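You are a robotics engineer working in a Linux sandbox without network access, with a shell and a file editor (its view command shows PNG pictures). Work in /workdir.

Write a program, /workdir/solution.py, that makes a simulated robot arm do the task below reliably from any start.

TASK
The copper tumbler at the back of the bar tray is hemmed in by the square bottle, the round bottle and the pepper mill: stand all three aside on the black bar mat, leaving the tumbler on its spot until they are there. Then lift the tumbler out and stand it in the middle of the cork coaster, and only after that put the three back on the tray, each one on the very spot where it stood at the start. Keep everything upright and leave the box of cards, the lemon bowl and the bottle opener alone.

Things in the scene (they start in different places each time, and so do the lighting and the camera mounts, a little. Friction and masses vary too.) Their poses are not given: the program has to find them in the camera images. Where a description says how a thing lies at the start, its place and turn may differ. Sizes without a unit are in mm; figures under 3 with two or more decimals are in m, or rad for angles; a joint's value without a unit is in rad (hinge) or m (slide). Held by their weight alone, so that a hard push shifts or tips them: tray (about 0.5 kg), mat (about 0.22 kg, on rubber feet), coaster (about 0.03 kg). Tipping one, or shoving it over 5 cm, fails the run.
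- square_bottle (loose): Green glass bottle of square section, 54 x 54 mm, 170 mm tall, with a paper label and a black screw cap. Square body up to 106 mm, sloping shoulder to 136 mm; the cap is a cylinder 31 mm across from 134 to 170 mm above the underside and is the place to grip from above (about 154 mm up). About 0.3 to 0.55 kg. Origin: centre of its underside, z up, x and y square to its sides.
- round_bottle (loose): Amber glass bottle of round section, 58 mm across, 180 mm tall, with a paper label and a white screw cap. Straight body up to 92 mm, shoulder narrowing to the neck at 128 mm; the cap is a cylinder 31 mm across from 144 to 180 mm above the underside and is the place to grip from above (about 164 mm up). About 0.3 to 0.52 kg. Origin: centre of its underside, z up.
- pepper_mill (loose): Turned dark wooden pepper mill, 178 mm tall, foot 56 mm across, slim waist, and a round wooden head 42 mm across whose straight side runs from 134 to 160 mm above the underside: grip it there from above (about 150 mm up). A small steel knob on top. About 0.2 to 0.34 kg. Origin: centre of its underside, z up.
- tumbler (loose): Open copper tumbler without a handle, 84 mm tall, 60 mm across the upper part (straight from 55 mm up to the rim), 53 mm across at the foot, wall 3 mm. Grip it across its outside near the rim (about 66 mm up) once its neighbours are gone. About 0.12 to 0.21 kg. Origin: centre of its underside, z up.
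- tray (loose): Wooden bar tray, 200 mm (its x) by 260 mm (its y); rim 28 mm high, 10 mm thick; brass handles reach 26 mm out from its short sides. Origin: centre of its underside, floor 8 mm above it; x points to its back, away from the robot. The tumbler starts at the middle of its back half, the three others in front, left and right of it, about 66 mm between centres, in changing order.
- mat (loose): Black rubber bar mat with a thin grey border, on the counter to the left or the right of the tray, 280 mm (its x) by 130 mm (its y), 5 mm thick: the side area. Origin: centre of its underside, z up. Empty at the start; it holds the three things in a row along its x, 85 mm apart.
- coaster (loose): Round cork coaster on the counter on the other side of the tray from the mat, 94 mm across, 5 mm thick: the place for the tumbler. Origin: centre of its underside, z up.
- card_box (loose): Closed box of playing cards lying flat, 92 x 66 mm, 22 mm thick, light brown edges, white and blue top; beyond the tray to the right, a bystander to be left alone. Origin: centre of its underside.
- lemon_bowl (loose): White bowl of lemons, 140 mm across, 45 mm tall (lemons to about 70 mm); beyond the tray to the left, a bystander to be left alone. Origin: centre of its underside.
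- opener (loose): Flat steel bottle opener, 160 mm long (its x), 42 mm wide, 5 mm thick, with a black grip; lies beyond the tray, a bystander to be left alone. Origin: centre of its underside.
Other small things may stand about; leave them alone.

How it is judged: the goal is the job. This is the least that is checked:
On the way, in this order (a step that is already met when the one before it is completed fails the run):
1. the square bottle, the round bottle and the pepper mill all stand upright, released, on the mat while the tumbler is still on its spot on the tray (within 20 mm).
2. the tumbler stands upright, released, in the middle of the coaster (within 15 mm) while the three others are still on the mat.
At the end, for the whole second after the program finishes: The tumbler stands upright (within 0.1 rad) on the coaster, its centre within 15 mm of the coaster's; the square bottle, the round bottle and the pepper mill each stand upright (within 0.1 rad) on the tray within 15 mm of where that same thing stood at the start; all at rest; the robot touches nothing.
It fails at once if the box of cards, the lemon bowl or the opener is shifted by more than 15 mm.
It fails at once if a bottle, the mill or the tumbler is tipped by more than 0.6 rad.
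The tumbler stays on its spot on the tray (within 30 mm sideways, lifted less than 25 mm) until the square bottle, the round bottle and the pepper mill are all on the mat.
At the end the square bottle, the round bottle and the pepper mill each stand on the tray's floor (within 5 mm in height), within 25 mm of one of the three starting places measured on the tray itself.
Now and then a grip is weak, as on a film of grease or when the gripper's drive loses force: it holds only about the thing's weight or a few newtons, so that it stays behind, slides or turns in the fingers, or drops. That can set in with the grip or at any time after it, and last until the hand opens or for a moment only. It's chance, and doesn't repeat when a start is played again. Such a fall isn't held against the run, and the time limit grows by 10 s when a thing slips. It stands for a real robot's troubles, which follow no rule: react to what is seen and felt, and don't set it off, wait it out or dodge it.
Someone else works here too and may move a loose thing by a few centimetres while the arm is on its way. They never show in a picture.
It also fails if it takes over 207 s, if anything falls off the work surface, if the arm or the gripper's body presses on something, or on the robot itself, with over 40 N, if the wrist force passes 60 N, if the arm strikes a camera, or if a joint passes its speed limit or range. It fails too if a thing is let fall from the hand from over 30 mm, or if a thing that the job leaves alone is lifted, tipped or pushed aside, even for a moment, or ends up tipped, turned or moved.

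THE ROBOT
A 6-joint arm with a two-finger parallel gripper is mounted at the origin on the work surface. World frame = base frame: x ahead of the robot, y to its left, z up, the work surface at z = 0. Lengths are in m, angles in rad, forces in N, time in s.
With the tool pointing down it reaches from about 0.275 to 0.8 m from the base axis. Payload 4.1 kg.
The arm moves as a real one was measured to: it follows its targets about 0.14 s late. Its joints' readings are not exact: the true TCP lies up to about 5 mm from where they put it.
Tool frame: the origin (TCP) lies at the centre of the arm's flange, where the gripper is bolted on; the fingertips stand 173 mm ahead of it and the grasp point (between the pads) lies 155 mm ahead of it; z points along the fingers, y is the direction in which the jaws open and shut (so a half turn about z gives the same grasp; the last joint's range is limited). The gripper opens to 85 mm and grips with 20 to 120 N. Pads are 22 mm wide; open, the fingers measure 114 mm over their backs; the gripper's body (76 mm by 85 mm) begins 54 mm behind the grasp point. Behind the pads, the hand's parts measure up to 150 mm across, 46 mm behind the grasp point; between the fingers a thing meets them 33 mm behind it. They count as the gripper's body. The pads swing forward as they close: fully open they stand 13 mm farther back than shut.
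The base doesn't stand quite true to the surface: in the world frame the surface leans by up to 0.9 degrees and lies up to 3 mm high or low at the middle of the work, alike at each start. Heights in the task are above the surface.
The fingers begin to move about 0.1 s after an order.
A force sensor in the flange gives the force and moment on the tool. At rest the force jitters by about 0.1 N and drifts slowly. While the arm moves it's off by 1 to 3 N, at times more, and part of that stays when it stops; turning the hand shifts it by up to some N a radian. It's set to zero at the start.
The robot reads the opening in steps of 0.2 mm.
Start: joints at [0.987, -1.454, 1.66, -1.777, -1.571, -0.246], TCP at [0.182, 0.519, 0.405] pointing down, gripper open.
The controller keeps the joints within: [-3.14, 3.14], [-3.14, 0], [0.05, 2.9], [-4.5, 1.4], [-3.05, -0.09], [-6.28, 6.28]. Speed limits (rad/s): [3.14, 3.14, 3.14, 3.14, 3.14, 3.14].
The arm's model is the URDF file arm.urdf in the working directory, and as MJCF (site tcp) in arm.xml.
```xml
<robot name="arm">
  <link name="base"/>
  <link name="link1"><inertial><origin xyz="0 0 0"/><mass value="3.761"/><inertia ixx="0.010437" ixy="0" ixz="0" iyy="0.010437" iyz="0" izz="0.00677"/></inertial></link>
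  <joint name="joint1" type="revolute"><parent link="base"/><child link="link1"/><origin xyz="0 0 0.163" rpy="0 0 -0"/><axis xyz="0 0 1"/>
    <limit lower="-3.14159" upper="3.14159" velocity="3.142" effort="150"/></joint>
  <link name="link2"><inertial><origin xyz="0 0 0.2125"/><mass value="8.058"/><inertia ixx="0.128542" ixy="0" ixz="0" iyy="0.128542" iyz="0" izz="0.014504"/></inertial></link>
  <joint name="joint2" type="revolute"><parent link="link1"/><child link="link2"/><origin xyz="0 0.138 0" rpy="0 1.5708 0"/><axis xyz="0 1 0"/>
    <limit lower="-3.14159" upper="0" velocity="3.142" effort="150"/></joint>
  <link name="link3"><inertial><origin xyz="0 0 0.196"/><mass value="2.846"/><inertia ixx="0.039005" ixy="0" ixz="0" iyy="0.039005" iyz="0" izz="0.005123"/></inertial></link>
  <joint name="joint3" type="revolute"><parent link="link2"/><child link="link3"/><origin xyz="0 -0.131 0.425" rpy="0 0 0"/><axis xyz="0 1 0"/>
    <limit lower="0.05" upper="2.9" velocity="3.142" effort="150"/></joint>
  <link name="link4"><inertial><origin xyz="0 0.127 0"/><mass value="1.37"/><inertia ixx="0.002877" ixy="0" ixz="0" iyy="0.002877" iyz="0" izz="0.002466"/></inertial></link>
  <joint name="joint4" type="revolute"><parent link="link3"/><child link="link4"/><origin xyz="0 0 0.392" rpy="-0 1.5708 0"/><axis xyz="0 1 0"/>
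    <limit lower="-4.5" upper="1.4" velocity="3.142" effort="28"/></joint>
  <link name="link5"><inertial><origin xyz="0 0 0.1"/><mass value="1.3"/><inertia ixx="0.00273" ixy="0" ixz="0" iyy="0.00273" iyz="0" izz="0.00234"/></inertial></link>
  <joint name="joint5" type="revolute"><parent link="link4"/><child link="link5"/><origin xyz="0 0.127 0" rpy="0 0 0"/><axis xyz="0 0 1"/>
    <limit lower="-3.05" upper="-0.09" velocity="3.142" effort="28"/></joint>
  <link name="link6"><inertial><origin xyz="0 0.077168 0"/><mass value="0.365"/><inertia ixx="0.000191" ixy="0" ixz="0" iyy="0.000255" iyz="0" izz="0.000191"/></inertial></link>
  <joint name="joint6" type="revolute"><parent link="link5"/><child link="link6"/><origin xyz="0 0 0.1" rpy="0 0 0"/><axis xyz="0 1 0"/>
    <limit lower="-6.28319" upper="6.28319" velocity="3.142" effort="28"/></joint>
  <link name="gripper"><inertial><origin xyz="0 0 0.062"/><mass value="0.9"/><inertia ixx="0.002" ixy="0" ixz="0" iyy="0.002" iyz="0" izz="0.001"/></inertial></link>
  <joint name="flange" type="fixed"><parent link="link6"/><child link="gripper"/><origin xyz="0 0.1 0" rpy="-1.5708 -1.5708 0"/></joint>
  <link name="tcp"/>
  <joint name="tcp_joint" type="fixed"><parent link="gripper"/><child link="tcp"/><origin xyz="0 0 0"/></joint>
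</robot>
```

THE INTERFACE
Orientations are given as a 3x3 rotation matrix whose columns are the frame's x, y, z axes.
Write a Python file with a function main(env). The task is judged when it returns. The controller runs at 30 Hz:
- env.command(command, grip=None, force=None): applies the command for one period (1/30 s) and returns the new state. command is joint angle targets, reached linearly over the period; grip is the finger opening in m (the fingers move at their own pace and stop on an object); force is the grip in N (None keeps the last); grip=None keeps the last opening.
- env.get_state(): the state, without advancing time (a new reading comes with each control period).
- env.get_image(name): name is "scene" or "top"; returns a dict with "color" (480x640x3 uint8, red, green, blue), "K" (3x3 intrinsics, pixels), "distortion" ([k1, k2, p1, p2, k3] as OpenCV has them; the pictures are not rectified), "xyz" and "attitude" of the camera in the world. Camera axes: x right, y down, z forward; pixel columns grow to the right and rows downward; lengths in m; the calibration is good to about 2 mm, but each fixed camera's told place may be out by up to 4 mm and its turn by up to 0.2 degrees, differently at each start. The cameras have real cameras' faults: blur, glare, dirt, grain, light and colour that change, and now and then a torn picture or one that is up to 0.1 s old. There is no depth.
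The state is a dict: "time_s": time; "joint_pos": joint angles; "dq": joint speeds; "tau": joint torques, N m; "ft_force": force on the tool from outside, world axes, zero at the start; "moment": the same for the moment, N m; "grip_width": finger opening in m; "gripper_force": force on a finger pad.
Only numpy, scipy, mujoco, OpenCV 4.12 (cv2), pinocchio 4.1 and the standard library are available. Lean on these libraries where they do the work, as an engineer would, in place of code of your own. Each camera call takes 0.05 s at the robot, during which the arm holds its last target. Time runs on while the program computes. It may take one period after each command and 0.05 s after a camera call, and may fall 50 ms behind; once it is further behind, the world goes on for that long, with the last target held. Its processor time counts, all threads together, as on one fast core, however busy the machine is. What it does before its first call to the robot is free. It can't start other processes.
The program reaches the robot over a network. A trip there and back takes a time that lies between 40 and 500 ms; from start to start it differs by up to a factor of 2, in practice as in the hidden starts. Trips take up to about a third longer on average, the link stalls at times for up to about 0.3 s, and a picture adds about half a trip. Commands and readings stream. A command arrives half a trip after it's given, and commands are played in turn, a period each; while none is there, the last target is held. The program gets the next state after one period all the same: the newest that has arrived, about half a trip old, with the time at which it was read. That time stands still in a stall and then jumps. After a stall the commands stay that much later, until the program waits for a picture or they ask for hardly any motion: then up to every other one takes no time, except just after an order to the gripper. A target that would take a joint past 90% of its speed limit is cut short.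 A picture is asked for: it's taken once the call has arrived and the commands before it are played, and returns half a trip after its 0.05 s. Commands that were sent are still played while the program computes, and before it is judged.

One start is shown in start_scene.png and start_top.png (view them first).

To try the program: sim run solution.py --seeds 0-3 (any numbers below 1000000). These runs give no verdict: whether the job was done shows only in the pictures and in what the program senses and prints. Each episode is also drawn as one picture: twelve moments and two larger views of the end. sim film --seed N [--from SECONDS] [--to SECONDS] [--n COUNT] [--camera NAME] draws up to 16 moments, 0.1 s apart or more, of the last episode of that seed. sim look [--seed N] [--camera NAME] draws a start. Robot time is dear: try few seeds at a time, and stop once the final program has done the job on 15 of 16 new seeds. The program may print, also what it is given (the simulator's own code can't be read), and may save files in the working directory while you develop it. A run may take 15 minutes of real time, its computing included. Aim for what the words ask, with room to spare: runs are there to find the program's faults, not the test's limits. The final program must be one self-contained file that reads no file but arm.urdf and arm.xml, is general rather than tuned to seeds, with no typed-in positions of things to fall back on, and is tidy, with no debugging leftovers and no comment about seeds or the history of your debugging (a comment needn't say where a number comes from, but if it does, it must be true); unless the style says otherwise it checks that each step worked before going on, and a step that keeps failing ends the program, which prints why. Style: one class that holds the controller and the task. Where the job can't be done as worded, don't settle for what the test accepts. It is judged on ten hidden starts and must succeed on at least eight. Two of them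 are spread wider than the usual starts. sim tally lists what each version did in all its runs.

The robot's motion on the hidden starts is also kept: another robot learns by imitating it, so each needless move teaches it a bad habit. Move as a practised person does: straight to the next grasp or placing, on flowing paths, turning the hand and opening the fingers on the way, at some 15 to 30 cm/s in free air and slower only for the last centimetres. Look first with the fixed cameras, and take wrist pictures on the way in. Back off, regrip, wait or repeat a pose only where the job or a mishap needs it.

View /workdir/start_scene.png

View /workdir/start_top.png

```bash
cd /workdir; ls -la; cat arm.xml; sim --help; nproc; python -V
```

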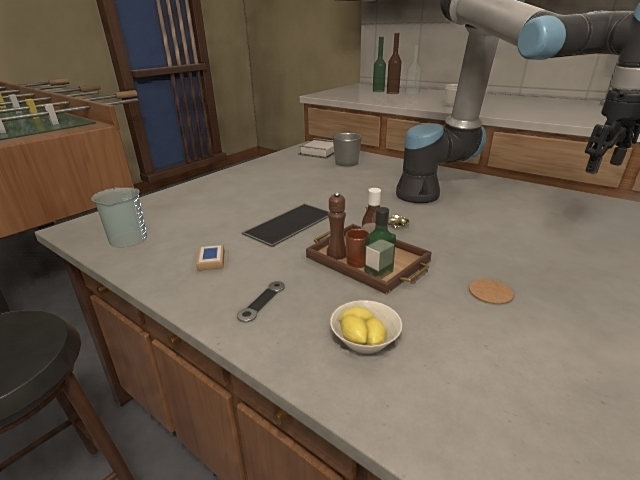

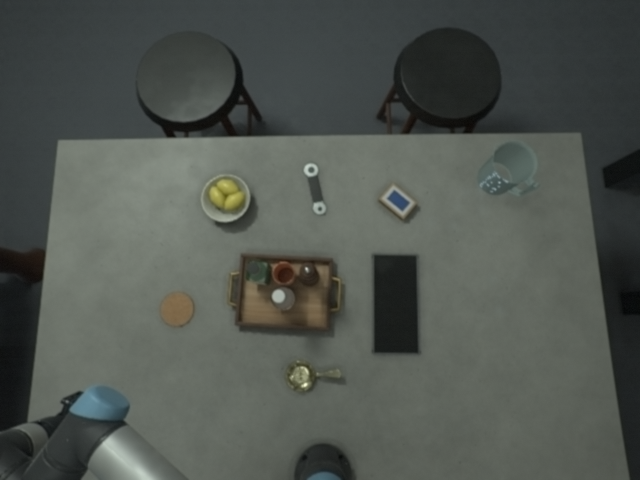

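```text
total 644
drwxr-xr-x  3 agent agent   4096 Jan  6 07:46 .
drwxr-xr-x 23 root  root    4096 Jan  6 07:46 ..
-rw-r--r--  1 agent agent   2848 Jan  1  1970 arm.urdf
-rw-r--r--  1 agent agent   1903 Jan  1  1970 arm.xml
drwxr-xr-x  2 agent agent   4096 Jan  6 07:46 pics
-rw-r--r--  1 agent agent 361038 Jan  1  1970 start_scene.png
-rw-r--r--  1 agent agent 272949 Jan  1  1970 start_top.png
<mujoco model="arm">
  <compiler angle="radian" eulerseq="XYZ"/>
  <worldbody>
    <body name="link1" pos="0 0 0.163" euler="0 0 -0">
      <joint name="joint1" axis="0 0 1" range="-3.14159 3.14159" armature="2.92"/>
      <inertial pos="0 0 0" mass="3.761" fullinertia="0.010437 0.010437 0.00677 0 0 0"/>
      <body name="link2" pos="0 0.138 0" euler="0 1.5708 0">
        <joint name="joint2" axis="0 1 0" range="-3.14159 0" armature="2.92"/>
        <inertial pos="0 0 0.2125" mass="8.058" fullinertia="0.128542 0.128542 0.014504 0 0 0"/>
        <body name="link3" pos="0 -0.131 0.425" euler="0 0 0">
          <joint name="joint3" axis="0 1 0" range="0.05 2.9" armature="2.59"/>
          <inertial pos="0 0 0.196" mass="2.846" fullinertia="0.039005 0.039005 0.005123 0 0 0"/>
          <body name="link4" pos="0 0 0.392" euler="-0 1.5708 0">
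            <joint name="joint4" axis="0 1 0" range="-4.5 1.4" armature="0.302"/>
            <inertial pos="0 0.127 0" mass="1.37" fullinertia="0.002877 0.002877 0.002466 0 0 0"/>
            <body name="link5" pos="0 0.127 0" euler="0 0 0">
              <joint name="joint5" axis="0 0 1" range="-3.05 -0.09" armature="0.297"/>
              <inertial pos="0 0 0.1" mass="1.3" fullinertia="0.00273 0.00273 0.00234 0 0 0"/>
              <body name="link6" pos="0 0 0.1" euler="0 0 0">
                <joint name="joint6" axis="0 1 0" range="-6.28319 6.28319" armature="0.292"/>
                <inertial pos="0 0.077168 0" mass="0.365" fullinertia="0.000191 0.000255 0.000191 0 0 0"/>
                <body name="gripper" pos="0 0.1 0" euler="-1.5708 -1.5708 0">
                  <inertial pos="0 0 0.062" mass="0.9" diaginertia="0.002 0.002 0.001"/>
                  <site name="tcp" pos="0 0 0"/>
                </body>
              </body>
            </body>
          </body>
        </body>
      </body>
    </body>
  </worldbody>
</mujoco>usage: sim [-h] {run,look,film,tally} ...

positional arguments:
  {run,look,film,tally}

options:
  -h, --help            show this help message and exit
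4
Python 3.13.15
```

```bash
cd /workdir; for c in run look film tally; do sim $c --help; done; ls pics; mkdir -p d; cat > cap.py <<'E'
import numpy as np, pickle, time, os
def main(env):
    s=env.get_state(); print(s)
    ims=[]
    for i in range(3):
        for n in ('top','scene'):
            ims.append((n,env.get_image(n)))
            print(n, env.get_state()['time_s'])
    for n,im in ims[:2]: print(n,{k:v for k,v in im.items() if k!='color'})
    pickle.dump(ims,open('d/cap_%d.pkl'%(time.time()*1000),'wb'))
    print([a for a in dir(env) if not a.startswith('_')])
E
sim run cap.py --seeds 0-1; ls d
```

```text
usage: sim run [-h] [--seeds SEEDS] [--film] program

positional arguments:
  program

options:
  -h, --help     show this help message and exit
  --seeds SEEDS
  --film
usage: sim look [-h] [--seed SEED] [--camera CAMERA]

options:
  -h, --help       show this help message and exit
  --seed SEED
  --camera CAMERA
usage: sim film [-h] [--seed SEED] [--from START] [--to STOP] [--n N]
                [--camera CAMERA]

options:
  -h, --help       show this help message and exit
  --seed SEED
  --from START
  --to STOP
  --n N
  --camera CAMERA
usage: sim tally [-h] [program]

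positional arguments:
  program

options:
  -h, --help  show this help message and exit
seed 0: ran (2.63 s)
  peaks (forces smoothed over 0.04 s; joint_speed as a share of its limit): {'wrist_N': 0.02, 'joint_speed': 0.0}
  printed:
    {'time_s': 0.0, 'joint_pos': array([ 0.98688 , -1.453512,  1.660032, -1.777296, -1.5708  , -0.246144]), 'dq': array([ 0.00046396, -0.00011141, -0.00059639, -0.00024479, -0.000199  ,
            0.00013086]), 'tau': array([ 4.13967972e-01, -2.82673022e+01, -2.25973740e+01, -2.51231530e+00,
            2.77958519e-03,  9.58392094e-03]), 'ft_force': array([0., 0., 0.]), 'moment': array([-2.76109733e-05, -3.88495216e-04,  2.35004796e-04]), 'gripper_force': 0.0, 'grip_width': 0.085407}
    top 0.1583
    scene 0.3667
    top 0.5917
    scene 0.8083
    top 1.0333
    scene 1.2583
    top {'K': array([[426.16,   0.  , 319.5 ],
           [  0.  , 426.16, 239.5 ],
           [  0.  ,   0.  ,   1.  ]]), 'distortion': array([-0.05,  0.06,  0.  ,  0.  ,  0.  ]), 'xyz': array([ 0.36866302, -0.01192435,  1.19350067]), 'attitude': array([[-0.00585687, -0.97827014,  0.20725161],
           [-0.99997819,  0.0063623 ,  0.00177227],
           [-0.00305236, -0.20723671, -0.97828607]])}
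    scene {'K': array([[413.4,   0. , 314.8],
           [  0. , 413.4, 247.5],
           [  0. ,   0. ,   1. ]]), 'distortion': array([0.05, 0.  , 0.  , 0.  , 0.  ]), 'xyz': array([1.26309044, 0.60583314, 0.60192752]), 'attitude': array([[-0.67204961,  0.39650599, -0.62540572],
           [ 0.74050309,  0.36226426, -0.56605633],
           [ 0.00211742, -0.84353281, -0.53707347]])}
    ['MotionError', 'command', 'get_image', 'get_state']
seed 1: ran (2.43 s)
  peaks (forces smoothed over 0.04 s; joint_speed as a share of its limit): {'wrist_N': 0.02, 'joint_speed': 0.0}
  printed:
    {'time_s': 0.0, 'joint_pos': array([ 0.986904, -1.453488,  1.660008, -1.77732 , -1.570788, -0.246084]), 'dq': array([ 4.92622105e-05,  1.80924006e-04, -5.07938841e-04, -2.01704799e-05,
            9.54964944e-04,  6.54108701e-04]), 'tau': array([ 4.19161453e-01, -2.82987071e+01, -2.25855207e+01, -2.50875865e+00,
            2.92444080e-02,  2.23065288e-02]), 'ft_force': array([0., 0., 0.]), 'moment': array([0.00450288, 0.00300175, 0.00169673]), 'gripper_force': 0.0, 'grip_width': 0.085407}
    top 0.1333
    scene 0.3
    top 0.5
    scene 0.6833
    top 0.9
    scene 1.0833
    top {'K': array([[426.16,   0.  , 319.5 ],
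           [  0.  , 426.16, 239.5 ],
           [  0.  ,   0.  ,   1.  ]]), 'distortion': array([-0.05,  0.06,  0.  ,  0.  ,  0.  ]), 'xyz': array([ 0.35245086, -0.0025347 ,  1.21664361]), 'attitude': array([[-0.04116763, -0.97600342,  0.21382833],
           [-0.99907949,  0.04279373,  0.00297947],
           [-0.01205849, -0.21350884, -0.97686671]])}
    scene {'K': array([[413.4,   0. , 314.8],
           [  0. , 413.4, 247.5],
           [  0. ,   0. ,   1. ]]), 'distortion': array([0.05, 0.  , 0.  , 0.  , 0.  ]), 'xyz': array([1.2658647 , 0.58174311, 0.5669452 ]), 'attitude': array([[-0.65113248,  0.39497895, -0.64808805],
           [ 0.75896278,  0.34044501, -0.55504296],
           [ 0.00140805, -0.85328121, -0.52144913]])}
    ['MotionError', 'command', 'get_image', 'get_state']
2 run
cap_1799221660542.pkl
cap_1799221660641.pkl
```

```bash
cd /workdir; cat > cap.py <<'E'
import numpy as np, pickle, time, os, glob
def main(env):
    ims=[]
    for i in range(2):
        for n in ('top','scene'):
            ims.append((n,env.get_image(n)))
    k='%d'%(ims[0][1]['xyz'][0]*1e7)
    print(k, env.get_state()['time_s'])
    pickle.dump(ims,open('d/cap_%s.pkl'%k,'wb'))
E
sim run cap.py --seeds 2-19 | grep -v -e peaks -e printed > caplog; cat caplog; sim look --seed 3; ls pics
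```

```text
seed 2: ran (2.23 s)
    3619049 0.8833
seed 3: ran (2.16 s)
    3762293 0.8
seed 4: ran (2.11 s)
    3545646 0.7667
seed 5: ran (2.48 s)
    3633054 1.1
seed 6: ran (2.24 s)
    3910513 0.8667
seed 7: ran (2.48 s)
    3522716 1.1
seed 8: ran (2.03 s)
    3828365 0.6917
seed 9: ran (2.22 s)
    3613620 0.8583
seed 10: ran (2.5 s)
    3889244 1.1333
seed 11: ran (2.49 s)
    3602393 1.1167
seed 12: ran (2.33 s)
    3719393 0.9667
seed 13: ran (2.21 s)
    3873344 0.85
seed 14: ran (2.41 s)
    3837998 1.025
seed 15: ran (2.32 s)
    3585825 0.9583
seed 16: ran (2.1 s)
    3632653 0.75
seed 17: ran (2.25 s)
    3915972 0.8833
seed 18: ran (2.18 s)
    3722081 0.8167
seed 19: ran (2.53 s)
    3843156 1.15
18 run
picture: /workdir/pics/look_1.png
look_1.png
```

```bash
cd /workdir; python - <<'E'
import re,os,glob,pickle,cv2,numpy as np
t=open('caplog').read()
for s,k in re.findall(r'seed (\d+):.*\n\s+(\d+)',t): os.rename(f'd/cap_{k}.pkl',f'd/s{s}.pkl')
a=sorted(glob.glob('d/cap_*'))
for f in a:
    im=pickle.load(open(f,'rb')); s=0 if abs(im[0][1]['xyz'][0]-.36866)<1e-4 else 1
    os.rename(f,f'd/s{s}.pkl')
for n,i in (('top',0),('scene',1)):
    ims=[pickle.load(open(f'd/s{s}.pkl','rb'))[i][1]['color'][...,::-1] for s in range(20)]
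    if n=='top': ims=[m[140:440,110:530] for m in ims]
    else: ims=[m[110:410,170:590] for m in ims]
    cv2.imwrite(f'pics/m_{n}.png',np.vstack([np.hstack(ims[r*4:r*4+4]) for r in range(5)]))
E
```

View /workdir/pics/m_top.png

View /workdir/pics/m_scene.png

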